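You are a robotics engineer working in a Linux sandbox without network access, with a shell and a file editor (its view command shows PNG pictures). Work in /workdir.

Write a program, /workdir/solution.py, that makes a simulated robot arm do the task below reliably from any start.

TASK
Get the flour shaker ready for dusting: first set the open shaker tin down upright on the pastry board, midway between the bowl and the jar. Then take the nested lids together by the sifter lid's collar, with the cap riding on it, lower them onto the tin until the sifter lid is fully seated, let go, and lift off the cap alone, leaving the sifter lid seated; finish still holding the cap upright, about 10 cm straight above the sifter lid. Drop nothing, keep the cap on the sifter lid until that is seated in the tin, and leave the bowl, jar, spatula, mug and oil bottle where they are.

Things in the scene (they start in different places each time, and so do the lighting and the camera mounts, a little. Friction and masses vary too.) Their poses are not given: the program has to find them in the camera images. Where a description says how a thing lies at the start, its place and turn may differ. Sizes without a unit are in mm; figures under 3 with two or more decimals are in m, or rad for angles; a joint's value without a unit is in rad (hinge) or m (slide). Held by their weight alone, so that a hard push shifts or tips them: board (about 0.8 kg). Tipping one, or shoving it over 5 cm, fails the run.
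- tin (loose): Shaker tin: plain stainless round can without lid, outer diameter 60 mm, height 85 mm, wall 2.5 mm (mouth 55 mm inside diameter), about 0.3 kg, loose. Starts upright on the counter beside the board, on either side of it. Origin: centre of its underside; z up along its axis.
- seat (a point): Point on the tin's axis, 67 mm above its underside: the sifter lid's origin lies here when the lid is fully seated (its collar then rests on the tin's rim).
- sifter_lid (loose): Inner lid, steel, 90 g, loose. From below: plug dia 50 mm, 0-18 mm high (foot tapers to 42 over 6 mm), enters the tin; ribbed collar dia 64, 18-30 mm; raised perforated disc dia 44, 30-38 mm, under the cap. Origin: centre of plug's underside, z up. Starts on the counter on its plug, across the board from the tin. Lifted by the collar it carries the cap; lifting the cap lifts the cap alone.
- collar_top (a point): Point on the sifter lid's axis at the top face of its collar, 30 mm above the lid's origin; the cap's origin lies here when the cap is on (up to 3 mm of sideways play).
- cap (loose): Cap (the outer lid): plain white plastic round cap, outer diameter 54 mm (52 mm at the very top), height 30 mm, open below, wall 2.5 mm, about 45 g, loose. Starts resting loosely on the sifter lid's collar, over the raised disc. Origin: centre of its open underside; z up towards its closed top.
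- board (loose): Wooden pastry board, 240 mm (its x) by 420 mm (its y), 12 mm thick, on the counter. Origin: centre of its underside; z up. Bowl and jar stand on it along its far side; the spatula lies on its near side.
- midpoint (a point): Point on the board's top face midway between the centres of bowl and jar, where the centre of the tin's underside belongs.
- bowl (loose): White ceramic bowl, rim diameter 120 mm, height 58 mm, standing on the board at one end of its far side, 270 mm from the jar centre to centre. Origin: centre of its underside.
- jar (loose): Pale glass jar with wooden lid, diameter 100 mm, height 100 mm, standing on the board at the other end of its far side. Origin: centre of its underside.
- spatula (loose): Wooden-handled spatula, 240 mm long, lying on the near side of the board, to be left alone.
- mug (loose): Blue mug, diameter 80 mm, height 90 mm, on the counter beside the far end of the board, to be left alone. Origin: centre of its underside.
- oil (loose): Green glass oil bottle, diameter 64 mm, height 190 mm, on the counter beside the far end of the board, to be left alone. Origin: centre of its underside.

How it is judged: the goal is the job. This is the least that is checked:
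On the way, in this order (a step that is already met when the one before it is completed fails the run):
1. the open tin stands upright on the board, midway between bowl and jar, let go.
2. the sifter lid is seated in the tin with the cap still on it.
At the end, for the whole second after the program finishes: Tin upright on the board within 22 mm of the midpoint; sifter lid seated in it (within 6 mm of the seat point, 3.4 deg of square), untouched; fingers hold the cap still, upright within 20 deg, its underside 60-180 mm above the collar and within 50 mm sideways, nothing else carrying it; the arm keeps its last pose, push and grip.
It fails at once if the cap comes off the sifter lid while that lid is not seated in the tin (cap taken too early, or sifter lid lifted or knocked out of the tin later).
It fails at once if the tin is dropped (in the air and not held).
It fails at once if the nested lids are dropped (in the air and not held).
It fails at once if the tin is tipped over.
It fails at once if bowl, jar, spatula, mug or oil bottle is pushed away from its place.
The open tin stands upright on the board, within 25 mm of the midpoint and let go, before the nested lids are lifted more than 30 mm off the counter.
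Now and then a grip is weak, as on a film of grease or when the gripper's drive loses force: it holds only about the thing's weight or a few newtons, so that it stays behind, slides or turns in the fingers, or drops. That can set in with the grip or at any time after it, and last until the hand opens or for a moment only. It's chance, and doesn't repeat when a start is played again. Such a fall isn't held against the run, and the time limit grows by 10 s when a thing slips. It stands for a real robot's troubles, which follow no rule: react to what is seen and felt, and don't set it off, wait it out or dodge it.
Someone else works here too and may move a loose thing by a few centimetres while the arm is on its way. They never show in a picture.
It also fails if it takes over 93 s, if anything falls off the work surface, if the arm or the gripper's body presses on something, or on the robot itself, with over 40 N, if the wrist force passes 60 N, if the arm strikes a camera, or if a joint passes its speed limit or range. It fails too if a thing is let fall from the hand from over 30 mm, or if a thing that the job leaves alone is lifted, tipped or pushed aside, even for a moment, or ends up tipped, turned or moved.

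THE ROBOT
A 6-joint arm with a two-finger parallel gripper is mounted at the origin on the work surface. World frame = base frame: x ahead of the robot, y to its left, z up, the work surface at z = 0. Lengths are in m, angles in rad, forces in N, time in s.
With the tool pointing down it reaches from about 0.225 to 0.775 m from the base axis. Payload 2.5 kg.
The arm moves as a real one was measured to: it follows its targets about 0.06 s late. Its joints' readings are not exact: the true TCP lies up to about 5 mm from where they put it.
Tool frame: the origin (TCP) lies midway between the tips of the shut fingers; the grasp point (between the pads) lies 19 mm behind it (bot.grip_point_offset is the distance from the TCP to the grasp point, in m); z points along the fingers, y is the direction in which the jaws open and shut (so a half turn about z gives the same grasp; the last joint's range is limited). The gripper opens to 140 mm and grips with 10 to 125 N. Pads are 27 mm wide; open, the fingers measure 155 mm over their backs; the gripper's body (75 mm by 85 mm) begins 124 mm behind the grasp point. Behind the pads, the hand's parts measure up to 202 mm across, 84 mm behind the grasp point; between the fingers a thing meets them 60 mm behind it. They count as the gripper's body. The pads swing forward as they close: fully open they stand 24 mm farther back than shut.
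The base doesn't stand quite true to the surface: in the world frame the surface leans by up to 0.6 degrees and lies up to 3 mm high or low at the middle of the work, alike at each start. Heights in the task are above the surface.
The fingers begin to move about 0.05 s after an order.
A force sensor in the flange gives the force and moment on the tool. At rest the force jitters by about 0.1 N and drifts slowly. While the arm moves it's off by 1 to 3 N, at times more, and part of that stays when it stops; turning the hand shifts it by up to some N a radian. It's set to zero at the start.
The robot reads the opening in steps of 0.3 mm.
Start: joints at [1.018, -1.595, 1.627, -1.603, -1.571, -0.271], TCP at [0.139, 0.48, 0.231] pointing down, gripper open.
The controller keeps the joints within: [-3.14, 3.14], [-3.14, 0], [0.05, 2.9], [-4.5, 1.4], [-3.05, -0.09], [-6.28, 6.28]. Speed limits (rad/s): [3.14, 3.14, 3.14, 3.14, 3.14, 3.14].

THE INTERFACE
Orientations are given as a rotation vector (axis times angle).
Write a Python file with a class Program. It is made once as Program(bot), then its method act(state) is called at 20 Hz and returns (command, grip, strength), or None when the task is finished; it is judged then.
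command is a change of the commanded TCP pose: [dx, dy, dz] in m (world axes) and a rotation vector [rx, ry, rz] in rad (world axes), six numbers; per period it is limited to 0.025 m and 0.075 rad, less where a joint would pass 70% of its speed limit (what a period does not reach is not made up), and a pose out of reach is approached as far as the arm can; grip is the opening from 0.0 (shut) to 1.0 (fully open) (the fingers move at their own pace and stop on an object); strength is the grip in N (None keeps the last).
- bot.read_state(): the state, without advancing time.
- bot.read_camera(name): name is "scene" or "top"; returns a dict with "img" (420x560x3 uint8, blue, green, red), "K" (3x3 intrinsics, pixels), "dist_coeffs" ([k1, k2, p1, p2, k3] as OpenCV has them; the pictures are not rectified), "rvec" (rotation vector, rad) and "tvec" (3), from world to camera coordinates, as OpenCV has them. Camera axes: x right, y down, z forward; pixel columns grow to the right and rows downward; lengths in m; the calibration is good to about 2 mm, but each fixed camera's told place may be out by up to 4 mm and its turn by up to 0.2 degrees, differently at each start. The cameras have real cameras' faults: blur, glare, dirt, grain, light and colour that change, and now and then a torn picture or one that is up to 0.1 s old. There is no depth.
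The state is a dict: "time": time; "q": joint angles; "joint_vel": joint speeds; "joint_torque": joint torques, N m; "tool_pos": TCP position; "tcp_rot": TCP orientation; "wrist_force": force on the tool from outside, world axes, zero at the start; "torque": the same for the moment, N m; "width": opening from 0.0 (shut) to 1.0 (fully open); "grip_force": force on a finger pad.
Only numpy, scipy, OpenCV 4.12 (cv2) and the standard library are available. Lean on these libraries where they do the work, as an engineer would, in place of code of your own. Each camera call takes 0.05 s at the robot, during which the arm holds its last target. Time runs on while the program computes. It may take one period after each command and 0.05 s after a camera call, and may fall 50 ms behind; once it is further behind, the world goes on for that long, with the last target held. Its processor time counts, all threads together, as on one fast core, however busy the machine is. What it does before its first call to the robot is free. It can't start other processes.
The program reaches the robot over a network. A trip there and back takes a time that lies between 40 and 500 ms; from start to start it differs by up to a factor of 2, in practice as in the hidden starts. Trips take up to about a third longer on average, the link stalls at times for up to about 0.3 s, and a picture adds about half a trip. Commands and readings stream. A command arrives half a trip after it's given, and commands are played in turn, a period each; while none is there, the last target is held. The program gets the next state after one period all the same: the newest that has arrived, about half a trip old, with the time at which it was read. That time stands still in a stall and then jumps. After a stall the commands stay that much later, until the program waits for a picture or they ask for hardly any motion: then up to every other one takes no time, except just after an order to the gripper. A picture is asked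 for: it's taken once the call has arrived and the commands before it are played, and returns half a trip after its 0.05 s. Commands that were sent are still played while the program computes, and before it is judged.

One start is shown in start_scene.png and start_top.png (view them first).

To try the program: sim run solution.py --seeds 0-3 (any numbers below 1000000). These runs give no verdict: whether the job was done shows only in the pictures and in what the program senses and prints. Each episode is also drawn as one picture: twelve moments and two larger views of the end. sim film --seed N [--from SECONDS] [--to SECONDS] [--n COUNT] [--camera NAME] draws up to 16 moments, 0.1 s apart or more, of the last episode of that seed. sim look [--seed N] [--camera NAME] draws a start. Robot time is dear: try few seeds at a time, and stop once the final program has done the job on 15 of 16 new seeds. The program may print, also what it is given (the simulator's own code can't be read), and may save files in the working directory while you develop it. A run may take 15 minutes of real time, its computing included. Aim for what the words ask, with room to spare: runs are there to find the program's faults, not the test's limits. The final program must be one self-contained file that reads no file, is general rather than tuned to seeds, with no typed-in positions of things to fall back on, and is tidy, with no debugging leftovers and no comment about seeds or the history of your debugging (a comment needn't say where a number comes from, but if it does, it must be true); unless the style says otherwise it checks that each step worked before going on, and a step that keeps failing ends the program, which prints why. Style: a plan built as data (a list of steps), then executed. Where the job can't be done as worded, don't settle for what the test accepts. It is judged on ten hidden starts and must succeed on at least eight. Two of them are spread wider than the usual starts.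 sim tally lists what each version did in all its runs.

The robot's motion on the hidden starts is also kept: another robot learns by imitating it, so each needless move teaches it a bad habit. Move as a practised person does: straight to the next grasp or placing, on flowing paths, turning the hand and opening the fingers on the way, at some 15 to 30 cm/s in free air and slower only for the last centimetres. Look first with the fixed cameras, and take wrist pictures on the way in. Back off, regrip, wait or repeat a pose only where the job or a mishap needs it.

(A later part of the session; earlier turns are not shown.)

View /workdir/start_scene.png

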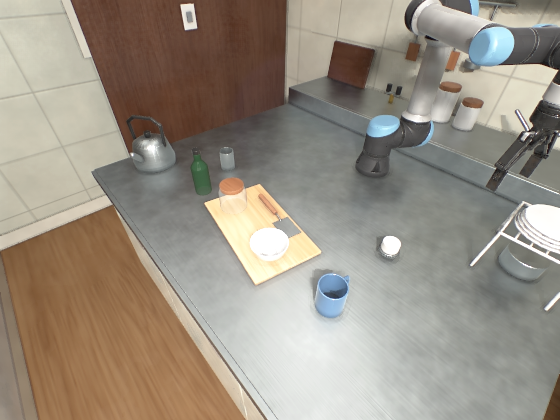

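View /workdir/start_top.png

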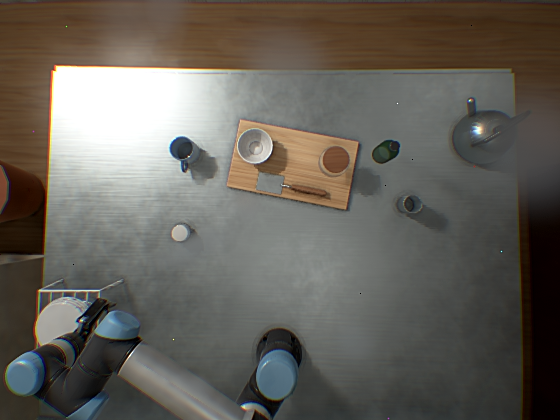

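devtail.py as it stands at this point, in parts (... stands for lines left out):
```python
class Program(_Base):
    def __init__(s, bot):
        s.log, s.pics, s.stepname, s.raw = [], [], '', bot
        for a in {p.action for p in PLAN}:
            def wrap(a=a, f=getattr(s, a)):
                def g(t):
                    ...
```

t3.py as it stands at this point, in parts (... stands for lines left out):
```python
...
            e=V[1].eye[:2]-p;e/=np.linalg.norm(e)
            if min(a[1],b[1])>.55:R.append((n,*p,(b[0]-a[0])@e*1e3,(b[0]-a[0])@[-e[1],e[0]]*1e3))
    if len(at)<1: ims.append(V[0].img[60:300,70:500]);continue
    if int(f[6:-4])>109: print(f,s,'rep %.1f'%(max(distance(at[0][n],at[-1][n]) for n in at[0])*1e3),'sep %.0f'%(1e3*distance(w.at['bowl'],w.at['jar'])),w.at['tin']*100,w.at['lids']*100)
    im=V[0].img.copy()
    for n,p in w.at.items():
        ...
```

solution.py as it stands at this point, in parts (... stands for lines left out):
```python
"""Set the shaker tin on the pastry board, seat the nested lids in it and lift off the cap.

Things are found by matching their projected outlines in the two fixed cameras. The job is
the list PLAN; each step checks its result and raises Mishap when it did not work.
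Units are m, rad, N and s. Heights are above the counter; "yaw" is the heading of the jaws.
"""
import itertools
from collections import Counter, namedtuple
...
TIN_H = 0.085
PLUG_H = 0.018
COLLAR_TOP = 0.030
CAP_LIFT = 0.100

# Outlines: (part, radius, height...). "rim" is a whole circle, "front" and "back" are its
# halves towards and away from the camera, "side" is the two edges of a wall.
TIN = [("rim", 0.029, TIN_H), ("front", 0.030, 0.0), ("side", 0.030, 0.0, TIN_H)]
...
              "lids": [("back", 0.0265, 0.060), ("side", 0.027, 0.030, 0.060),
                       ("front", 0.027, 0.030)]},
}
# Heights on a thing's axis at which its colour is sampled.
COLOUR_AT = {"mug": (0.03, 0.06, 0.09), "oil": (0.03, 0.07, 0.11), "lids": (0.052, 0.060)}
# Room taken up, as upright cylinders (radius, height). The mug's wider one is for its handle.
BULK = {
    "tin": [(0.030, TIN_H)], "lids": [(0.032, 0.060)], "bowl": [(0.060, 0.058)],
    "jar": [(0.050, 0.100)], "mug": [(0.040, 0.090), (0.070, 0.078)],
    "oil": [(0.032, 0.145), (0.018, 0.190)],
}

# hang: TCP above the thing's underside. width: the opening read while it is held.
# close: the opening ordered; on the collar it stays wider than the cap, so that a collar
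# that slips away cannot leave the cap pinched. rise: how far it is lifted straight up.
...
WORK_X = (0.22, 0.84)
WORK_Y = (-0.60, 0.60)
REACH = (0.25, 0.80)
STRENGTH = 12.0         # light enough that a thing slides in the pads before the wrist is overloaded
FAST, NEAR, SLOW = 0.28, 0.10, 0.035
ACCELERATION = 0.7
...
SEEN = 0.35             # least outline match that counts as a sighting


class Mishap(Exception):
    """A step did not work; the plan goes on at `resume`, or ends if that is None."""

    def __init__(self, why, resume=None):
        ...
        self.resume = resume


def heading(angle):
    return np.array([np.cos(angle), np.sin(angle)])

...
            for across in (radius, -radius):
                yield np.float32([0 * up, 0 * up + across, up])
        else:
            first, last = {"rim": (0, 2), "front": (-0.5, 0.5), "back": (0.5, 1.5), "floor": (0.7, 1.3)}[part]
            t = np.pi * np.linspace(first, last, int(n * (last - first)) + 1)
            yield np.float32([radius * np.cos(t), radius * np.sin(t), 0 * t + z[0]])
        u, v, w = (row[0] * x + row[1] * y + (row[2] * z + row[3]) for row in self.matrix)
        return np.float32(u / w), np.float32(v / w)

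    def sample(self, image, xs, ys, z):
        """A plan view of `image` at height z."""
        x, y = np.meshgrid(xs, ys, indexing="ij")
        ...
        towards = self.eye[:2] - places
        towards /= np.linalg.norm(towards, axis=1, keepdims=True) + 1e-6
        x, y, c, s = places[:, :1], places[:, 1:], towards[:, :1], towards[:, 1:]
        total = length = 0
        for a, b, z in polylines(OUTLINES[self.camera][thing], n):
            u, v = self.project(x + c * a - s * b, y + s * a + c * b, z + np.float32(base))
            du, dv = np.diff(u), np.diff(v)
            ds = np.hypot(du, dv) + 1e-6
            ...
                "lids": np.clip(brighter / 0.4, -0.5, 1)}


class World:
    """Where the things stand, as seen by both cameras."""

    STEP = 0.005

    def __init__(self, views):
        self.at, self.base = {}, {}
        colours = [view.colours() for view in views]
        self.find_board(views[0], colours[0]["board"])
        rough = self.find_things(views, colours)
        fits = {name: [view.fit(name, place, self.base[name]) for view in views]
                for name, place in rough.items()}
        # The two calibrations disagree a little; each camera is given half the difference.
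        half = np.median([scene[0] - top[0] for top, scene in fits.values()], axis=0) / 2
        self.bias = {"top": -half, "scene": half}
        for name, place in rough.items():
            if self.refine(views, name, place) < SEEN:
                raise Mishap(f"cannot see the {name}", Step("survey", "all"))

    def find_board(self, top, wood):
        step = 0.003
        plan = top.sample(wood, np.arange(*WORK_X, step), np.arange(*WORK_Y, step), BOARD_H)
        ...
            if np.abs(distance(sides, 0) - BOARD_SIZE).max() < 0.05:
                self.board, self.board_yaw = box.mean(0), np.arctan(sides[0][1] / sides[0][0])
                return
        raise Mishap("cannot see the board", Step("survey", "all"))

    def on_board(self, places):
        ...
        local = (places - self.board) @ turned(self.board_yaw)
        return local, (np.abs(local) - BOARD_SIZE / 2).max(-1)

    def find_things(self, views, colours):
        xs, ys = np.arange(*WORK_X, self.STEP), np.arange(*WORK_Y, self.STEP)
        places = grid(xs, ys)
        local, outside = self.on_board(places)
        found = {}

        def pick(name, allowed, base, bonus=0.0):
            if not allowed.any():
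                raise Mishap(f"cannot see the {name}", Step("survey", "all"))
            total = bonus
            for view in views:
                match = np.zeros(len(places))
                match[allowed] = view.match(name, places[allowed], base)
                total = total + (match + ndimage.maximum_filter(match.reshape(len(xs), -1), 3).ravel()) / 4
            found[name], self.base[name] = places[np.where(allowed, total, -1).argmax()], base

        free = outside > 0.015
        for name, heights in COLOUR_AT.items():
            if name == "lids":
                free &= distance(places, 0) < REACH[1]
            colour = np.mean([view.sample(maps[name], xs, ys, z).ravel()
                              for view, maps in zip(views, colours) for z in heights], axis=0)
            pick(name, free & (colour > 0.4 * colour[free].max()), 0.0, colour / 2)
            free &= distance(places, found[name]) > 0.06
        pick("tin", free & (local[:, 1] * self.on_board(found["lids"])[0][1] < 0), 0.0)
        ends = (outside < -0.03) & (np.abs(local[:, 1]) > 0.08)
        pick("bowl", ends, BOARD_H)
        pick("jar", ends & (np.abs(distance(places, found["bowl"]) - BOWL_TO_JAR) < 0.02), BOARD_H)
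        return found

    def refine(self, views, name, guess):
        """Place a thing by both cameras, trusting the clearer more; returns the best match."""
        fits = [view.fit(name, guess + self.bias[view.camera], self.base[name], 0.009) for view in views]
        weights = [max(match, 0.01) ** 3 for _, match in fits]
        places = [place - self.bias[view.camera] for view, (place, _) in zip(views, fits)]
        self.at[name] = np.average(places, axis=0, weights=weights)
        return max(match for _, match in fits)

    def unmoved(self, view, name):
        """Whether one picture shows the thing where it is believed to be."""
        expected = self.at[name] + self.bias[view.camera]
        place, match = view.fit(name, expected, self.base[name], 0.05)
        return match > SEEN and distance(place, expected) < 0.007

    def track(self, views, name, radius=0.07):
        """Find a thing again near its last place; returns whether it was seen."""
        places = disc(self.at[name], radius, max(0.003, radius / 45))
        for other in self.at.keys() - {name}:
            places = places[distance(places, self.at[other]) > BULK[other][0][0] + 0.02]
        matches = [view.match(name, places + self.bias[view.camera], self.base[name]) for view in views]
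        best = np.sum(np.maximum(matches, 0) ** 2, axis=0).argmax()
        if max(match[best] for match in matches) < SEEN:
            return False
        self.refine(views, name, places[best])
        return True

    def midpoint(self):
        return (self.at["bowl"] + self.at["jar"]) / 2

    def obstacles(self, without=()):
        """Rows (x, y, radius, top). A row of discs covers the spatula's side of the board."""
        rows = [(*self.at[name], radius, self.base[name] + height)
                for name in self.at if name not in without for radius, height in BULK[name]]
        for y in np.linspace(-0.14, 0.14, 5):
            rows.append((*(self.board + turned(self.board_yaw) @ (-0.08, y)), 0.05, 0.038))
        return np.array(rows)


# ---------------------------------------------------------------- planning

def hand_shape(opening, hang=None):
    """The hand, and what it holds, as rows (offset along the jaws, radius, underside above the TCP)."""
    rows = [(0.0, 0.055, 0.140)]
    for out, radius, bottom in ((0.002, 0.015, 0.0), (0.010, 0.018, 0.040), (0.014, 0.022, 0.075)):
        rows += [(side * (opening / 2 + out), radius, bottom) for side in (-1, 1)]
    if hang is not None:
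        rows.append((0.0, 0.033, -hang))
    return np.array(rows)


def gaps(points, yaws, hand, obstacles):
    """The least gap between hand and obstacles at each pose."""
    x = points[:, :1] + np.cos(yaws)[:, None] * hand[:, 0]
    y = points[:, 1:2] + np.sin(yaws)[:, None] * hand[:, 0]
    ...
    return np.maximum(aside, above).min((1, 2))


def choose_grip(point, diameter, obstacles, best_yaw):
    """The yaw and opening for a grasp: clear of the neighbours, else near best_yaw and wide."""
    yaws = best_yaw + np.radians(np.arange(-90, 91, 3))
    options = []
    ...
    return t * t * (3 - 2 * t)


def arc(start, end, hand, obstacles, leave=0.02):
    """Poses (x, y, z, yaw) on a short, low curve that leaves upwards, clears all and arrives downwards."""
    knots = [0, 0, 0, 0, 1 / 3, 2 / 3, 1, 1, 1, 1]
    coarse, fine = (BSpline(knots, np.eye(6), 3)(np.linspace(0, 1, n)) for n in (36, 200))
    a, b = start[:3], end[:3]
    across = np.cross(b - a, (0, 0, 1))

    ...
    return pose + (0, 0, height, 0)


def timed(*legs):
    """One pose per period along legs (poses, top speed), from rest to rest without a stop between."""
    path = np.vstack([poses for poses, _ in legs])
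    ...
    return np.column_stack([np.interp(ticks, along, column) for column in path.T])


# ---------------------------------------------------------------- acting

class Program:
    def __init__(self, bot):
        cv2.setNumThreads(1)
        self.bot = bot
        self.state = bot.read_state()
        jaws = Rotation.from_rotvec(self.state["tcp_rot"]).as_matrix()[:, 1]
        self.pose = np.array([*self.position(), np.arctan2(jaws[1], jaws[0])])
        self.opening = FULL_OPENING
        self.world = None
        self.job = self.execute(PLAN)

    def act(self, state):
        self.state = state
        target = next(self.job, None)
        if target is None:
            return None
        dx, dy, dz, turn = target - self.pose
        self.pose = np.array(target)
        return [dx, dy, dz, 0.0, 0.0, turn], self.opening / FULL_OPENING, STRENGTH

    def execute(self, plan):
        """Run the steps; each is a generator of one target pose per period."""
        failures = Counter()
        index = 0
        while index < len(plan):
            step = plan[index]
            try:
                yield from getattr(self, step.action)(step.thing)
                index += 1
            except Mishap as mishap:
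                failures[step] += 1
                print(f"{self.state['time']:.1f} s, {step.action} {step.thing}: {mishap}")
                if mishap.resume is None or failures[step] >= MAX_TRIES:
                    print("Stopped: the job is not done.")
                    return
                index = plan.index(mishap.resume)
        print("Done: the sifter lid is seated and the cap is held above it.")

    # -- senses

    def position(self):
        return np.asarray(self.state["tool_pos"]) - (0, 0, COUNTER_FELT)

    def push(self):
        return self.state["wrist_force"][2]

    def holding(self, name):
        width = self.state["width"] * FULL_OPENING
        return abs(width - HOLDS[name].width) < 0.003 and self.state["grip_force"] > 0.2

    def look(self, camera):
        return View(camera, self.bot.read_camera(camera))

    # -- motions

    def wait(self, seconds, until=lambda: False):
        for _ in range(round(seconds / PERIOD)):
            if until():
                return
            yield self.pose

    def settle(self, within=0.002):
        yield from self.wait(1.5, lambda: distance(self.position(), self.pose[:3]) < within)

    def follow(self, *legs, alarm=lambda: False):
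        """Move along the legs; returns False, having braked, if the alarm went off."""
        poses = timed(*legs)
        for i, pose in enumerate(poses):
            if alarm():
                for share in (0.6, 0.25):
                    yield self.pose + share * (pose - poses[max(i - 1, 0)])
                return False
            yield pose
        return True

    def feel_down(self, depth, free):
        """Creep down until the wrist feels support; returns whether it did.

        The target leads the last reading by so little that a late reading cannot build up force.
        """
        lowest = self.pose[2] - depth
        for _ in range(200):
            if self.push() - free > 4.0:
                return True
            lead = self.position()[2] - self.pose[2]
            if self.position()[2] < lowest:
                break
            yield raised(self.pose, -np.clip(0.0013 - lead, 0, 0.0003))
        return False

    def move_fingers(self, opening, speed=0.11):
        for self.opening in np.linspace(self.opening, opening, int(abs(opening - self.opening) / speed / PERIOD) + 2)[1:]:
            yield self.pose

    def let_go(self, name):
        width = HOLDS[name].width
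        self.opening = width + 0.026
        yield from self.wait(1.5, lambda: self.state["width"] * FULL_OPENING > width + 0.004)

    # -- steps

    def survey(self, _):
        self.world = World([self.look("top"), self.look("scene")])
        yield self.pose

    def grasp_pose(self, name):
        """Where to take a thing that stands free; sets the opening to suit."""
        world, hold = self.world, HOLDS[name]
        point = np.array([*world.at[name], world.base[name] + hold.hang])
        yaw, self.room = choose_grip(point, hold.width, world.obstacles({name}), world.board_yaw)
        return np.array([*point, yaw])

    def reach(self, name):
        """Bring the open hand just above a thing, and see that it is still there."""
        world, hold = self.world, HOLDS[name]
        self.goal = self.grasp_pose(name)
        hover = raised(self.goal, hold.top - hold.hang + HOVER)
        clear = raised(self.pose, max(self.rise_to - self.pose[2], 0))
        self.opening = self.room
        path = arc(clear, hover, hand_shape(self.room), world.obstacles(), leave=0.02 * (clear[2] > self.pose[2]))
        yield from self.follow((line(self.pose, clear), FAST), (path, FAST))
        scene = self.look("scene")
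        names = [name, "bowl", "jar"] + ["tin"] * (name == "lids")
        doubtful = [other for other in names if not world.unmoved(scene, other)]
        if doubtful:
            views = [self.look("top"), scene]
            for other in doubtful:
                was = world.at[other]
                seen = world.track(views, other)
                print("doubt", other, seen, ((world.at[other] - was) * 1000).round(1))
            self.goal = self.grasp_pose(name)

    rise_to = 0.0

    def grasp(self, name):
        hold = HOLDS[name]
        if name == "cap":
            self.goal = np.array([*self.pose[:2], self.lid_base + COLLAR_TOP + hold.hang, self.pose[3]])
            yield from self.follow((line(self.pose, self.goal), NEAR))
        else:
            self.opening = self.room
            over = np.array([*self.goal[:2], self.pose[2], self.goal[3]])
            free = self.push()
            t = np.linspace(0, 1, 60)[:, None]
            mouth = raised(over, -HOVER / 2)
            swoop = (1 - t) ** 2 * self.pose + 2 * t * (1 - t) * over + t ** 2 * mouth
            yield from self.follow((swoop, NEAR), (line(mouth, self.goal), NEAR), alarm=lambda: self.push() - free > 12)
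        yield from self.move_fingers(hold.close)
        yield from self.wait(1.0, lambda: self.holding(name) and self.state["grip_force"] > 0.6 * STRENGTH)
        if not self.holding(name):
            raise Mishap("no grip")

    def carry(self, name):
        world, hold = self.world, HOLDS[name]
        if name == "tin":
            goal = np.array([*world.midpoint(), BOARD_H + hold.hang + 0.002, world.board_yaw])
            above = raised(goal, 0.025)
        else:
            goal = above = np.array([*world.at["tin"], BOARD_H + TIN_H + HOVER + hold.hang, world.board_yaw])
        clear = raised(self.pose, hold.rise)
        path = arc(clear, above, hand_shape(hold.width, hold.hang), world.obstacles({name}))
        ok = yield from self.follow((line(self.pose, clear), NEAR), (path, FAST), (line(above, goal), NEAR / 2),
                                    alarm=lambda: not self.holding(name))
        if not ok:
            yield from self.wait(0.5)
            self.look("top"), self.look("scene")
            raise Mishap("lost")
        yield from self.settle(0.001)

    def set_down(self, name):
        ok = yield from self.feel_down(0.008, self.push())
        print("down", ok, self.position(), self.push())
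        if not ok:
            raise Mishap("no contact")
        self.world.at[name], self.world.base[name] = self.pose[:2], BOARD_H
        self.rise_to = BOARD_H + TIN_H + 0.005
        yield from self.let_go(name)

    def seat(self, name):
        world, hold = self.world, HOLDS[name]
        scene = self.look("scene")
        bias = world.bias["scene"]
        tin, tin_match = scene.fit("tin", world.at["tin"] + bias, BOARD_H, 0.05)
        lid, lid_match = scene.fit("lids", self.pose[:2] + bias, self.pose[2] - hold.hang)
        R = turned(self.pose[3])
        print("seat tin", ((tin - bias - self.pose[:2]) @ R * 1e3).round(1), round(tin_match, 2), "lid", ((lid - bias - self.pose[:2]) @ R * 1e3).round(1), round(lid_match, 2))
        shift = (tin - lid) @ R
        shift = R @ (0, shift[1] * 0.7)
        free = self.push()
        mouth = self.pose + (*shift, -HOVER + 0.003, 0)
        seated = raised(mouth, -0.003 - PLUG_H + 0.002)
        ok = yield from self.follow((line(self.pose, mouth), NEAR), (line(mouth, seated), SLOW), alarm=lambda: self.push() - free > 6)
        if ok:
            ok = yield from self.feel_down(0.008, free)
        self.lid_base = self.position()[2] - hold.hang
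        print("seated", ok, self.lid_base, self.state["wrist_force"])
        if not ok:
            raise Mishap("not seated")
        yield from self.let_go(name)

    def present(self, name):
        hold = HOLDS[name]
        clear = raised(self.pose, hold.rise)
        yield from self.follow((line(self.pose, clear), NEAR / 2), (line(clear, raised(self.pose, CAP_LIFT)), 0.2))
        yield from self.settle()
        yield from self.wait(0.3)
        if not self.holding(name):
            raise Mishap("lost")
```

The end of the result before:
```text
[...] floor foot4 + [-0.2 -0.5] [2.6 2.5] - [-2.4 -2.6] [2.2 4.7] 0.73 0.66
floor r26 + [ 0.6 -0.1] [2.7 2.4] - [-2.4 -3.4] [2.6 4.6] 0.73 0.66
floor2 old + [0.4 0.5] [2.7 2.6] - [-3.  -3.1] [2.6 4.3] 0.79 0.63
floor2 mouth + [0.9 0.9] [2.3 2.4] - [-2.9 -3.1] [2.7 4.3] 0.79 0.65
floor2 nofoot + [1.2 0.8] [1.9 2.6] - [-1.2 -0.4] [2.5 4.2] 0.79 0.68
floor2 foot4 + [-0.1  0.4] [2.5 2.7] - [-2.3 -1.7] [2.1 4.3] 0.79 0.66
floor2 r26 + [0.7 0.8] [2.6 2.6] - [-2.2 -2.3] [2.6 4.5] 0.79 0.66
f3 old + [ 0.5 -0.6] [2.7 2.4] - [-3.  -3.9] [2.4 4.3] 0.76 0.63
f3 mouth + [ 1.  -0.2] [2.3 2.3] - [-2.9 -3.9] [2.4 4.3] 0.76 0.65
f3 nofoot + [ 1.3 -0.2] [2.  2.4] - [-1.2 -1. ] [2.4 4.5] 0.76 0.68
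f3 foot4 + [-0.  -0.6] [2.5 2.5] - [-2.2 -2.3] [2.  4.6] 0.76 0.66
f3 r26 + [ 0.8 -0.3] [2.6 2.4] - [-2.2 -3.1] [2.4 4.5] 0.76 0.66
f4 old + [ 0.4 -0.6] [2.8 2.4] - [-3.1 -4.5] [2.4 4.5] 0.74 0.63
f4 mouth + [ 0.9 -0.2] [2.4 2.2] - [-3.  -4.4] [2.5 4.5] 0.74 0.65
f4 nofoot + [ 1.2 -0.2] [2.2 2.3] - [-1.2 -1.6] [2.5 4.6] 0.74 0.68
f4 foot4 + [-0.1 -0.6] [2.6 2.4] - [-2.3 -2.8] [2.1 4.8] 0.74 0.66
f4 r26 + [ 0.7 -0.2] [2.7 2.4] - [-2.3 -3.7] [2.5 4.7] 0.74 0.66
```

```bash
cd /workdir; cp solution.py v1.py; cat > mk.py <<'E'
s=open('v1.py').read()
def rep(a,b):
    global s
    assert s.count(a)==1,(s.count(a),a); s=s.replace(a,b)
def span(a,b,new):
    global s
    i=s.index(a); j=s.index(b,i) if b else len(s); s=s[:i]+new+s[j:]
span('Things are found','Units are','''Things are found by matching their projected outlines in the two fixed cameras. The job is the
list PLAN. Each step checks its result; if it did not work it raises Mishap with the steps to
take instead, and a step that keeps failing ends the program.
''')
span('PLAN = [','# ------','''PLAN = [
    Step("survey", "scene"),
    Step("reach", "tin"),
    Step("sight", "tin"),
    Step("grasp", "tin"),
    Step("carry", "tin"),
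    Step("set_down", "tin"),
    Step("reach", "lids"),
    Step("sight", "lids"),
    Step("grasp", "lids"),
    Step("carry", "lids"),
    Step("seat", "lids"),
    Step("grasp", "cap"),
    Step("present", "cap"),
]
MAX_TRIES = 4


def plan_from(action, thing):
    return PLAN[PLAN.index(Step(action, thing)):]


def regrasp(thing):
    return [Step("find", thing), *plan_from("grasp", thing)]


def put_back_and(steps, thing):
    return [Step("put_back", thing), *steps]


class Mishap(Exception):
    """A step did not work. `steps` replace the rest of the plan; without any the program ends."""

    def __init__(self, why, steps=()):
        super().__init__(why)
        self.steps = steps


''')
span('class Mishap(Exception):\n    """A step did not work; the','def heading','')
rep('CAP_LIFT = 0.100\n','CAP_H = 0.030\nSEAT = BOARD_H + TIN_H - PLUG_H     # height of the seated sifter lid\nCAP_LIFT = 0.100\n')
span('# Outlines:','# Heights on a','''# Outlines: (part, radius, height...). "side" is the two edges of a wall; the other parts are
# arcs of a circle, given here in half turns from the direction of the camera.
ARCS = {"rim": (0, 2), "front": (-0.5, 0.5), "back": (0.5, 1.5), "floor": (0.7, 1.3)}
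MUG = [("rim", 0.040, 0.090), ("front", 0.040, 0.0), ("side", 0.040, 0.0, 0.090)]
OIL = [("front", 0.032, 0.0), ("side", 0.032, 0.0, 0.115), ("back", 0.014, 0.190)]
BOWL = [("rim", 0.060, 0.058)]
OUTLINES = {
    "top": {
        "mug": MUG, "oil": OIL, "bowl": BOWL,
        "jar": [("rim", 0.043, 0.100)],
        "tin": [("rim", 0.028, TIN_H), ("floor", 0.0275, 0.003), ("side", 0.030, 0.0, TIN_H)],
        "cap": [("rim", 0.0265, CAP_H)],
    },
    "scene": {
        "mug": MUG, "oil": OIL, "bowl": BOWL,
        "jar": [("back", 0.043, 0.100), ("front", 0.043, 0.088)],
        "tin": [("rim", 0.0275, TIN_H), ("side", 0.030, 0.0, TIN_H)],
        "cap": [("back", 0.0265, CAP_H), ("side", 0.027, 0.0, CAP_H), ("front", 0.027, 0.0)],
    },
}
for outlines in OUTLINES.values():      # the nested lids are recognised by their cap
    outlines["lids"] = [(part, r, *np.add(z, COLLAR_TOP)) for part, r, *z in outlines["cap"]]
''')
rep('''"tin": [(0.030, TIN_H)], "lids": [(0.032, 0.060)], "bowl": [(0.060, 0.058)],
    "jar": [(0.050, 0.100)], "mug": [(0.040, 0.090), (0.070, 0.078)],
    "oil"''','''"tin": [(0.030, TIN_H)], "lids": [(0.032, 0.060)], "cap": [(0.027, CAP_H)],
    "bowl": [(0.060, 0.058)], "jar": [(0.050, 0.100)],
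    "mug": [(0.040, 0.090), (0.070, 0.078)], "oil"''')
span('# hang: TCP','# -------','''# hang: TCP above the thing's underside. top: the thing's height. width: the opening read while
# it is held. close: the opening ordered; on the collar it stays wider than the cap, so that a
# collar that slips away cannot leave the cap pinched.
Hold = namedtuple("Hold", "hang top width close")
HOLDS = {
    "tin": Hold(hang=0.036, top=TIN_H, width=0.059, close=0.050),
    "lids": Hold(hang=0.013, top=COLLAR_TOP + CAP_H, width=0.063, close=0.057),
    "cap": Hold(hang=0.003, top=CAP_H, width=0.053, close=0.044),
}

''')
span('STRENGTH =','def heading','''STRENGTH = 11.0         # so light that a thing slides in the pads before the wrist is overloaded
FAST, NEAR, SLOW = 0.28, 0.10, 0.035
ACCELERATION = 0.7
TURN_RATE = 1.1
CLEARANCE = 0.030
HOVER = 0.020
JAWS_TO_SIGHT = np.radians(55)      # jaws turned this far from the scene camera leave it a view
SEEN, CLEAR = 0.33, 0.50            # outline matches: a sighting, and one beyond doubt
MOVED = 0.008                       # smaller changes of place are taken for errors of sight
OFF_PLACE = 0.012                   # a tin farther than this from its place is set down again


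''')
rep('''{"rim": (0, 2), "front": (-0.5, 0.5), "back": (0.5, 1.5), "floor": (0.7, 1.3)}[part]''','ARCS[part]')
rep('''        total = length = 0
''','''        base = np.float32(base).reshape(-1, 1)
        total = length = 0
''')
rep('z + np.float32(base))','z + base)')
rep('''    def sample(self''','''    def bearing(self, place):
        """The heading from a place to the camera."""
        return np.arctan2(self.eye[1] - place[1], self.eye[0] - place[0])

    def sample(self''')
span('class World:','    def find_board','''class World:
    """Where the things stand (`at`, `base`), and how far aside each camera shows them (`offset`)."""

    def __init__(self, top, scene):
        views = (top, scene)
        self.scene = scene
        self.at, self.base, self.offset = {}, {}, {}
        colours = [view.colours() for view in views]
        self.find_board(top, colours[0]["board"])
        rough = self.find_things(views, colours)
        # The two calibrations disagree a little; each camera is given half the difference.
        half = np.median([scene.fit(name, *where)[0] - top.fit(name, *where)[0]
                          for name, where in rough.items()], axis=0) / 2
        self.bias = {"top": -half, "scene": half}
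        for name, where in rough.items():
            if max(self.locate(views, name, *where)) < SEEN:
                raise Mishap(f"cannot see the {name}", PLAN)

''')
rep('raise Mishap("cannot see the board", Step("survey", "all"))','raise Mishap("cannot see the board", PLAN)')
span('    def find_things','    def midpoint','''    def find_things(self, views, colours):
        """Rough (place, base) of each thing, from its outline and colour in both pictures."""
        xs, ys = np.arange(*WORK_X, 0.005), np.arange(*WORK_Y, 0.005)
        places = grid(xs, ys)
        local, outside = self.on_board(places)
        colour = {name: np.mean([view.sample(maps[name], xs, ys, z).ravel()
                                 for view, maps in zip(views, colours) for z in heights], axis=0)
                  for name, heights in COLOUR_AT.items()}

        def best(name, allowed, base=0.0, bonus=0.0):
            if not allowed.any():
                raise Mishap(f"cannot see the {name}", PLAN)
            score = bonus
            for view in views:
                match = np.zeros(len(places))
                match[allowed] = view.match(name, places[allowed], base)
                nearby = ndimage.maximum_filter(match.reshape(len(xs), -1), 3).ravel()
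                score = score + (match + nearby) / 4
            score = np.where(allowed, score, -1)
            return score.max(), (places[score.argmax()], base)

        found = {}
        free = outside > 0.015
        for name in ("mug", "oil"):
            tinted = colour[name] > 0.4 * colour[name][free].max()
            _, found[name] = best(name, free & tinted, bonus=colour[name] / 2)
            free &= distance(places, found[name][0]) > 0.06
        free &= distance(places, 0) < REACH[1]
        ways = [(best("tin", free & (side * local[:, 1] > 0), bonus=-np.maximum(colour["lids"], 0) / 4),
                 best("lids", free & (side * local[:, 1] < 0), bonus=colour["lids"] / 3))
                for side in (-1, 1)]
        (_, found["tin"]), (_, found["lids"]) = max(ways, key=lambda way: way[0][0] + way[1][0])
        ends = (outside < -0.03) & (np.abs(local[:, 1]) > 0.08)
        _, found["bowl"] = best("bowl", ends, BOARD_H)
        opposite = np.abs(distance(places, found["bowl"][0]) - BOWL_TO_JAR) < 0.02
        _, found["jar"] = best("jar", ends & opposite, BOARD_H)
        return found

    def put(self, name, place, base):
        self.at[name], self.base[name], self.offset[name] = np.array(place), base, dict(self.bias)

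    def locate(self, views, name, guess, base):
        """Place a thing by both cameras, trusting each as far as it sees well; returns the matches."""
        fits = [view.fit(name, guess + self.bias[view.camera], base, 0.009) for view in views]
        total, weighted = np.zeros((2, 2)), np.zeros(2)
        for view, (place, match) in zip(views, fits):
            axes = turned(view.bearing(place))
            depth = 0.3 if view.camera == "scene" else 1.0
            weight = max(match, 0.01) ** 3 * axes @ np.diag([depth, 1.0]) @ axes.T
            total += weight
            weighted += weight @ (place - self.bias[view.camera])
        self.put(name, np.linalg.solve(total, weighted), base)
        for view, (place, match) in zip(views, fits):
            if match > CLEAR:
                self.offset[name][view.camera] = place - self.at[name]
        return [match for _, match in fits]

    def glance(self, view, name):
        """How far from its place one picture shows a thing, and how well."""
        expected = self.at[name] + self.offset[name][view.camera]
        place, match = view.fit(name, expected, self.base[name], 0.05)
        return distance(place, expected), match

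    def track(self, views, name, radius):
        """Find a thing again, on the counter or the board, near its last place."""
        places = disc(self.at[name], radius, max(0.003, radius / 50))
        for other in self.at.keys() - {name}:
            places = places[distance(places, self.at[other]) > BULK[other][0][0] + 0.02]
        bases = np.where(self.on_board(places)[1] < 0, BOARD_H, 0.0)
        matches = np.array([view.match(name, places + self.offset[name][view.camera], bases)
                            for view in views])
        best = (np.maximum(matches, 0) ** 2).sum(0).argmax()
        match = matches[:, best]
        if match.max() > CLEAR or match.min() > SEEN:
            self.locate(views, name, places[best], bases[best])
            return True
        return match.max() > SEEN and distance(places[best], self.at[name]) < MOVED

    def best_yaw(self, place):
        return self.scene.bearing(place) - JAWS_TO_SIGHT

''')
rep('''def choose_grip(point, diameter, obstacles, best_yaw):
    """The yaw and opening for a grasp: clear of the neighbours, else near best_yaw and wide."""''','''def choose_grip(point, diameter, obstacles, best_yaw):
    """The yaw and opening for a grasp: first clear of the neighbours, then wide and near best_yaw."""''')
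rep('''def arc(start, end, hand, obstacles, leave=0.02):
    """Poses (x, y, z, yaw) on a short, low curve that leaves upwards, clears all and arrives downwards."""
''','''def arc(start, end, hand, obstacles, leave=0.02):
    """Poses (x, y, z, yaw) on a short, low curve that rises by `leave`, clears all and arrives downwards."""
    if distance(start[:2], end[:2]) < 0.002 and abs(start[3] - end[3]) < 0.05:
        return line(start, end)
''')
rep('''def timed(''','''def at_least(pose, height):
    return raised(pose, max(height - pose[2], 0))


def timed(''')
span('class Program:','    def act(','''class Program:
    def __init__(self, bot):
        cv2.setNumThreads(1)
        self.bot = bot
        self.state = bot.read_state()
        jaws = Rotation.from_rotvec(self.state["tcp_rot"]).as_matrix()[:, 1]
        self.pose = np.array([*self.position(), np.arctan2(jaws[1], jaws[0])])    # as commanded
        self.opening = FULL_OPENING
        self.world = None
        self.goal = None        # pose of the next grasp, or of the one that holds a thing now
        self.placed = None      # pose in which the tin was let go on the board
        self.unladen = 0.0      # upward force read before the last grip
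        self.job = self.execute(PLAN)

''')
span('    def execute(',None,'''    def execute(self, plan):
        """Run the steps; each is a generator of one target pose per period."""
        failures = Counter()
        steps = list(plan)
        while steps:
            step = steps.pop(0)
            try:
                yield from getattr(self, step.action)(step.thing)
            except Mishap as mishap:
                failures[step] += 1
                print(f"{self.state['time']:.1f} s, {step.action} {step.thing}: {mishap}")
                if not mishap.steps or failures[step] >= MAX_TRIES:
                    print(f"Stopped, the job is not done: {mishap}")
                    return
                steps = list(mishap.steps)
        print("Done: the sifter lid is seated in the tin and the cap is held above it.")

    # -- senses

    def position(self):
        return np.asarray(self.state["tool_pos"]) - (0, 0, COUNTER_FELT)

    def width(self):
        return self.state["width"] * FULL_OPENING

    def push(self):
        return self.state["wrist_force"][2]

    def lost(self, name):
        return self.width() < HOLDS[name].close + 0.002

    def firm(self):
        return self.state["grip_force"] > STRENGTH / 2

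    def look(self, camera):
        return View(camera, self.bot.read_camera(camera))

    def cap_on_seat(self, scene):
        """Whether the picture shows the cap just where it rides on a lid seated in the tin."""
        expected = self.world.at["tin"] + self.world.offset["tin"]["scene"]
        place, match = scene.fit("lids", expected, SEAT, 0.035)
        return match > SEEN and distance(place, expected) < 0.009

    # -- motions

    def wait(self, seconds, until=lambda: False):
        for _ in range(round(seconds / PERIOD)):
            if until():
                return
            yield self.pose

    def settle(self):
        yield from self.wait(1.5, lambda: distance(self.position(), self.pose[:3]) < 0.0015)

    def follow(self, *legs, alarm=lambda: False):
        """Move along the legs; returns False, having braked, if the alarm went off."""
        poses = timed(*legs)
        for i, pose in enumerate(poses):
            if alarm():
                for share in (0.6, 0.25):
                    yield self.pose + share * (pose - poses[max(i - 1, 0)])
                return False
            yield pose
        return True

    def feel_down(self, name, lowest):
        """Creep down until the held thing is felt to rest on something; returns whether it does.

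        The target leads the last reading by so little that a late reading cannot build up force.
        """
        limit = min(self.push(), self.unladen) + 4.0
        for _ in range(200):
            if self.push() > limit:
                return True
            if self.position()[2] < lowest or self.lost(name):
                break
            lead = self.position()[2] - self.pose[2]
            yield raised(self.pose, -np.clip(0.0015 - lead, 0, 0.0003))
        return False

    def let_go(self, name):
        width = HOLDS[name].width
        self.opening = width + 0.024
        yield from self.wait(1.5, lambda: self.width() > width + 0.005)

    def clear_pose(self):
        """The pose straight above in which the fingers are clear of what stands between them."""
        world = self.world
        tops = [world.base[name] + HOLDS[name].top for name in HOLDS.keys() & world.at.keys()
                if distance(world.at[name], self.pose[:2]) < 0.08]
        return at_least(self.pose, max(tops, default=0.0))

    def travel(self, goal):
        """Take the empty hand to a pose, rising clear first."""
        clear = self.clear_pose()
        leave = 0.02 if clear[2] > self.pose[2] else 0.0
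        path = arc(clear, goal, hand_shape(self.opening), self.world.obstacles(), leave)
        yield from self.follow((line(self.pose, clear), FAST), (path, FAST))

    def convey(self, name, clear, above, goal, alarm=lambda: False):
        """Take the held thing straight up to `clear`, over to `above` and straight down to `goal`."""
        hold = HOLDS[name]
        sag = (hold.top - hold.hang) / 2    # extra room, in case it slides down in the pads
        path = arc(clear, above, hand_shape(hold.width, hold.hang + sag), self.world.obstacles({name}))
        last = (3 * goal + above) / 4
        legs = (line(self.pose, clear), NEAR), (path, FAST), (line(above, last), NEAR), (line(last, goal), NEAR / 2)
        arrived = yield from self.follow(*legs, alarm=lambda: self.lost(name) or alarm())
        if arrived:
            yield from self.settle()
        self.check_held(name)
        return arrived

    def check_held(self, name):
        if self.lost(name):
            self.world.at[name] = self.position()[:2]
            raise Mishap(f"the {name} slipped out of the fingers", regrasp(name))

    def aim(self, name, best_yaw):
        """Choose the pose and the opening for grasping a thing."""
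        world, hold = self.world, HOLDS[name]
        point = np.array([*world.at[name], world.base[name] + hold.hang])
        yaw, self.opening = choose_grip(point, hold.width, world.obstacles({name}), best_yaw)
        self.goal = np.array([*point, yaw])

    def aim_at_seated_cap(self, place):
        self.world.at.pop("lids", None)
        self.world.put("cap", place, SEAT + COLLAR_TOP)
        self.goal = np.array([*place, SEAT + COLLAR_TOP + HOLDS["cap"].hang, self.pose[3]])

    # -- steps

    def survey(self, _):
        """Find everything from the start pose."""
        self.world = World(self.look("top"), self.look("scene"))
        yield self.pose

    def reach(self, name):
        """Bring the open hand to just above a thing."""
        hold = HOLDS[name]
        self.aim(name, self.world.best_yaw(self.world.at[name]))
        yield from self.travel(raised(self.goal, hold.top - hold.hang + HOVER))

    def sight(self, name):
        """See whether anything was moved while the arm was on its way, and aim anew if so."""
        world = self.world
        scene = self.look("scene")
        doubtful = []
        for other in world.at:
            shift, match = world.glance(scene, other)
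            if (shift > MOVED and match > CLEAR) or (other == name and (shift > MOVED or match < SEEN)):
                doubtful.append(other)
        if doubtful:
            views = (self.look("top"), scene)
            seen = {other: world.track(views, other, 0.06) for other in doubtful}
            if not seen.get(name, True):
                raise Mishap(f"cannot see the {name} under the hand", regrasp(name))
            if distance(world.at[name], self.goal[:2]) > MOVED:
                self.aim(name, self.pose[3])
        if name == "lids" and (distance(world.at["tin"], self.placed[:2]) > OFF_PLACE
                               or distance(world.midpoint(), self.placed[:2]) > OFF_PLACE):
            raise Mishap("the tin is not midway between bowl and jar", plan_from("reach", "tin"))
        yield from ()

    def grasp(self, name):
        """Close the fingers gently on a thing and check its width and the grip."""
        hold = HOLDS[name]
        mouth = raised(self.goal, hold.top - hold.hang)
        if self.pose[2] > mouth[2] - 0.005:
            path = arc(self.pose, mouth, hand_shape(self.opening), self.world.obstacles({name}), leave=0.0)
            legs = (path, 2 * NEAR), (line(mouth, self.goal), NEAR)
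        else:
            legs = ((line(self.pose, self.goal), NEAR),)
        free = min(self.push(), 2.0)
        if not (yield from self.follow(*legs, alarm=lambda: self.push() - free > 12)):
            raise Mishap("the fingers ran into something", regrasp(name))
        self.unladen = self.push()
        for opening in np.linspace(self.opening, hold.close, 9)[1:]:
            self.opening = opening
            yield self.pose

        def gripped():
            return self.firm() and abs(self.width() - hold.width) < 0.003

        yield from self.wait(1.2, gripped)
        if not gripped():
            raise Mishap(f"no firm grip on the {name}", regrasp(name))

    def carry(self, name):
        """Take the tin to just above the midpoint, or the lids to just above the tin."""
        hold = HOLDS[name]
        if name == "tin":
            place = self.world.midpoint()
            goal = np.array([*place, BOARD_H + hold.hang + 0.0015, self.world.best_yaw(place)])
            above = raised(goal, 0.04)
        else:
            goal = above = at_least(self.placed, BOARD_H + TIN_H + HOVER + hold.hang)

        def weak_at_lift():
            return not self.firm() and distance(self.position()[:2], self.goal[:2]) < 0.02

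        clear = raised(self.pose, hold.top - hold.hang)
        if not (yield from self.convey(name, clear, above, goal, weak_at_lift)):
            yield from self.wait(0.2)
            self.check_held(name)
            raise Mishap("the grip went weak", put_back_and(regrasp(name), name))

    def set_down(self, name):
        """Lower the tin until the board carries it, and let go."""
        rests = yield from self.feel_down(name, self.pose[2] - 0.006)
        self.check_held(name)
        self.placed = self.pose
        self.world.put(name, self.pose[:2], BOARD_H)
        yield from self.let_go(name)
        if not rests and self.world.glance(self.look("scene"), name)[0] > OFF_PLACE:
            raise Mishap("the tin does not stand where it was lowered", regrasp(name))

    def seat(self, name):
        """Line the plug up with the tin's mouth by sight, lower it until the collar rests, and let go."""
        world, hang = self.world, HOLDS[name].hang
        expected = self.pose[:2] + world.bias["scene"]
        for _ in range(3):
            scene = self.look("scene")
            tin, tin_match = scene.fit("tin", expected, BOARD_H, 0.05)
            if tin_match > SEEN and distance(tin, expected) < OFF_PLACE:
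                break
        else:
            raise Mishap("the tin is not under the lids", put_back_and([Step("find", "tin"), *plan_from("grasp", "tin")], name))
        world.offset["tin"]["scene"] = tin - world.at["tin"]
        lid, lid_match = scene.fit(name, expected, self.pose[2] - hang, 0.018)
        shift = alignment(tin - lid, self.pose[3], scene.bearing(tin)) if lid_match > SEEN else (0.0, 0.0)

        mouth = self.pose + (*shift, 0.003 - HOVER, 0)
        nearly = np.array([*mouth[:2], SEAT + hang + 0.0015, mouth[3]])
        yield from self.follow((line(self.pose, mouth), NEAR), (line(mouth, nearly), SLOW),
                               alarm=lambda: self.lost(name) or self.push() - self.unladen > 6)
        yield from self.settle()
        rests = yield from self.feel_down(name, SEAT + hang - 0.004)
        felt_seated = rests and abs(self.position()[2] - hang - SEAT) < 0.0025
        if not felt_seated and not self.cap_on_seat(self.look("scene")):
            self.check_held(name)
            raise Mishap("the sifter lid did not go in", put_back_and(regrasp(name), name))
        yield from self.let_go(name)
        self.aim_at_seated_cap(self.pose[:2])

    def present(self, name):
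        """Lift the cap to above the sifter lid and check that it stays in the fingers."""
        hold = HOLDS[name]
        top = np.array([*self.pose[:2], SEAT + COLLAR_TOP + hold.hang + CAP_LIFT, self.pose[3]])
        clear = raised(self.pose, hold.top - hold.hang)
        if distance(top[:2], self.placed[:2]) > OFF_PLACE + MOVED:
            top[:2] = self.placed[:2]
            yield from self.convey(name, clear, top, top)
        else:
            yield from self.follow((line(self.pose, clear), 0.6 * NEAR), (line(clear, top), 2 * NEAR),
                                   alarm=lambda: self.lost(name))
            yield from self.settle()
        self.check_held(name)
        scene = self.look("scene")
        expected = top[:2] + self.world.offset["tin"]["scene"]
        place, match = scene.fit(name, expected, top[2] - hold.hang, 0.03)
        sunk = match > CLEAR and (place - expected) @ heading(scene.bearing(place)) > 0.012
        yield from self.wait(0.3)
        yield from self.wait(0.5, self.firm)
        self.check_held(name)
        if sunk or not self.firm():
            raise Mishap("the cap is not held firmly", put_back_and(regrasp(name), name))

    # -- steps after a mishap

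    def put_back(self, name):
        """Set the held thing down where it was taken."""
        goal = raised(self.goal, 0.004)
        if distance(self.pose[:2], goal[:2]) < 0.06:
            above = at_least(goal, self.pose[2] - 0.01)
            yield from self.follow((line(self.pose, above), NEAR), (line(above, goal), 0.6 * NEAR),
                                   alarm=lambda: self.lost(name))
            yield from self.settle()
        else:
            clear = at_least(self.pose, BOARD_H + TIN_H + HOVER + HOLDS[name].hang)
            yield from self.convey(name, clear, raised(goal, 0.04), goal)
        yield from self.feel_down(name, max(self.goal[2] - 0.015, 0.0))
        yield from self.let_go(name)

    def find(self, name):
        """Open the hand, rise clear and look for a thing; move out of the view if it does not show."""
        world = self.world
        yield from self.let_go(name)
        yield from self.follow((line(self.pose, self.clear_pose(HOVER)), NEAR))
        for radius in (0.08, 0.25):
            yield from self.settle()
            views = (self.look("top"), self.look("scene"))
            if name == "cap" and self.cap_on_seat(views[1]):
                self.aim_at_seated_cap(self.placed[:2])
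                return
            if world.track(views, name, radius):
                self.aim(name, self.pose[3])
                return
            out = distance(self.pose[:2], 0)
            aside = self.pose[:2] * max(out - 0.15, REACH[0] + 0.03) / out
            if radius < 0.25:
                yield from self.travel(np.array([*aside, 0.25, self.pose[3]]))
        raise Mishap(f"cannot find the {name} standing upright")
''')
rep('''    def clear_pose(self):''','''    def clear_pose(self, margin=0.0):''')
rep('max(tops, default=0.0))','max(tops, default=0.0) + margin)')
rep('''# ---------------------------------------------------------------- acting''','''def alignment(seen, yaw, bearing):
    """The best estimate of the tin's offset from the held lid, given the offset seen.

    The jaws have centred both along their own direction, but not across it. The camera is sure
    across its line of sight and less so along it, where a lid that sank in the pads misleads it.
    """
    jaws, sight = turned(yaw), turned(bearing)
    prior = jaws @ np.diag([0.001, 0.0035]) ** 2 @ jaws.T
    noise = sight @ np.diag([max(0.003, abs(seen @ sight[:, 0])), 0.0015]) ** 2 @ sight.T
    return prior @ np.linalg.solve(prior + noise, seen)


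# ---------------------------------------------------------------- acting''')
open('solution.py','w').write(s)
E
python3 mk.py; sed -i 's/World(V)/World(*V)/' t3.py; sed -i 's/int(f\[6:-4\])>109/int(f[6:-4]) in (3,14,105,110,115,119)/' t3.py; python3 t3.py
python3 - <<'E'
s=open('devtail.py').read()
s=s.replace("{p.action for p in PLAN}","{p.action for p in PLAN}|{'find','put_back'}")
s+='''
_al = alignment
def alignment(seen, yaw, b):
    r = _al(seen, yaw, b); print('align', (seen @ turned(yaw) * 1e3).round(1), (r @ turned(yaw) * 1e3).round(1)); return r
_tr = World.track
def _track(w, views, name, radius):
    was = w.at[name]; r = _tr(w, views, name, radius); print('track', name, r, ((w.at[name] - was) * 1e3).round(1), [round(w.glance(v, name)[1], 2) for v in views]); return r
World.track = _track
_lg = _Base.let_go
def _let(s, n):
    print('letgo', n, 'z %.1f F %.1f' % ((s.position()[2] - HOLDS[n].hang) * 1e3, s.push() - s.unladen)); return (yield from _lg(s, n))
_Base.let_go = _let
'''
open('devtail.py','w').write(s)
E
```

View /workdir/z1.png

```text
data/s3.pkl  mug 0.72 0.81 oil 0.92 0.97 tin 0.79 0.76 lids 0.49 0.91 bowl 0.91 0.82 jar 0.89 0.80 rep 0.7 sep 269 [ 49.8 -29.9] [42.7 44.4]
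data/s14.pkl  mug 0.74 0.67 oil 0.93 0.75 tin 0.77 0.47 lids 0.71 0.88 bowl 0.94 0.75 jar 0.86 0.70 rep 0.8 sep 270 [ 54.8 -39.3] [52.3 41.8]
data/s105.pkl  mug 0.75 0.77 oil 0.94 0.97 tin 0.79 0.63 lids 0.46 0.85 bowl 0.93 0.91 jar 0.79 0.85 rep 0.3 sep 270 [ 55.8 -37.8] [40.  39.7]
data/s110.pkl  mug 0.77 0.83 oil 0.94 0.96 tin 0.83 0.65 lids 0.65 0.79 bowl 0.93 0.59 jar 0.86 0.92 rep 0.0 sep 267 [ 45.2 -25. ] [39.5 41.6]
data/s115.pkl  mug 0.72 0.78 oil 0.84 0.91 tin 0.62 0.63 lids 0.41 0.91 bowl 0.88 0.80 jar 0.51 0.77 rep 0.5 sep 269 [ 42.5 -39.3] [57.9 42.4]
data/s119.pkl  mug 0.77 0.70 oil 0.93 0.96 tin 0.70 0.60 lids 0.79 0.83 bowl 0.95 0.90 jar 0.87 0.90 rep 0.4 sep 269 [ 32.3 -27.5] [42.3 24.6]
tin 1 47 [0.5 0.5] [4.3 4. ]
tin -1 24 [-3.3 -0.2] [7.2 4.4]
lids 1 22 [-1.8 -0.5] [5.7 3.9]
lids -1 52 [-2.3 -0.7] [6.4 4.2]
bowl 1 38 [4.6 0.3] [6.  5.3]
bowl -1 42 [-0.3 -0.4] [4.8 3.4]
jar 1 42 [4.1 0.2] [5.6 3.1]
jar -1 36 [ 5.1 -1.4] [5.4 4.1]
mug 1 28 [-0.7 -2.4] [4.1 4.8]
mug -1 52 [-1.4  1.4] [5.3 4.1]
oil 1 52 [-1.1 -0.2] [5.2 3.7]
oil -1 28 [ 0.7 -0.8] [6.3 3.7]
```

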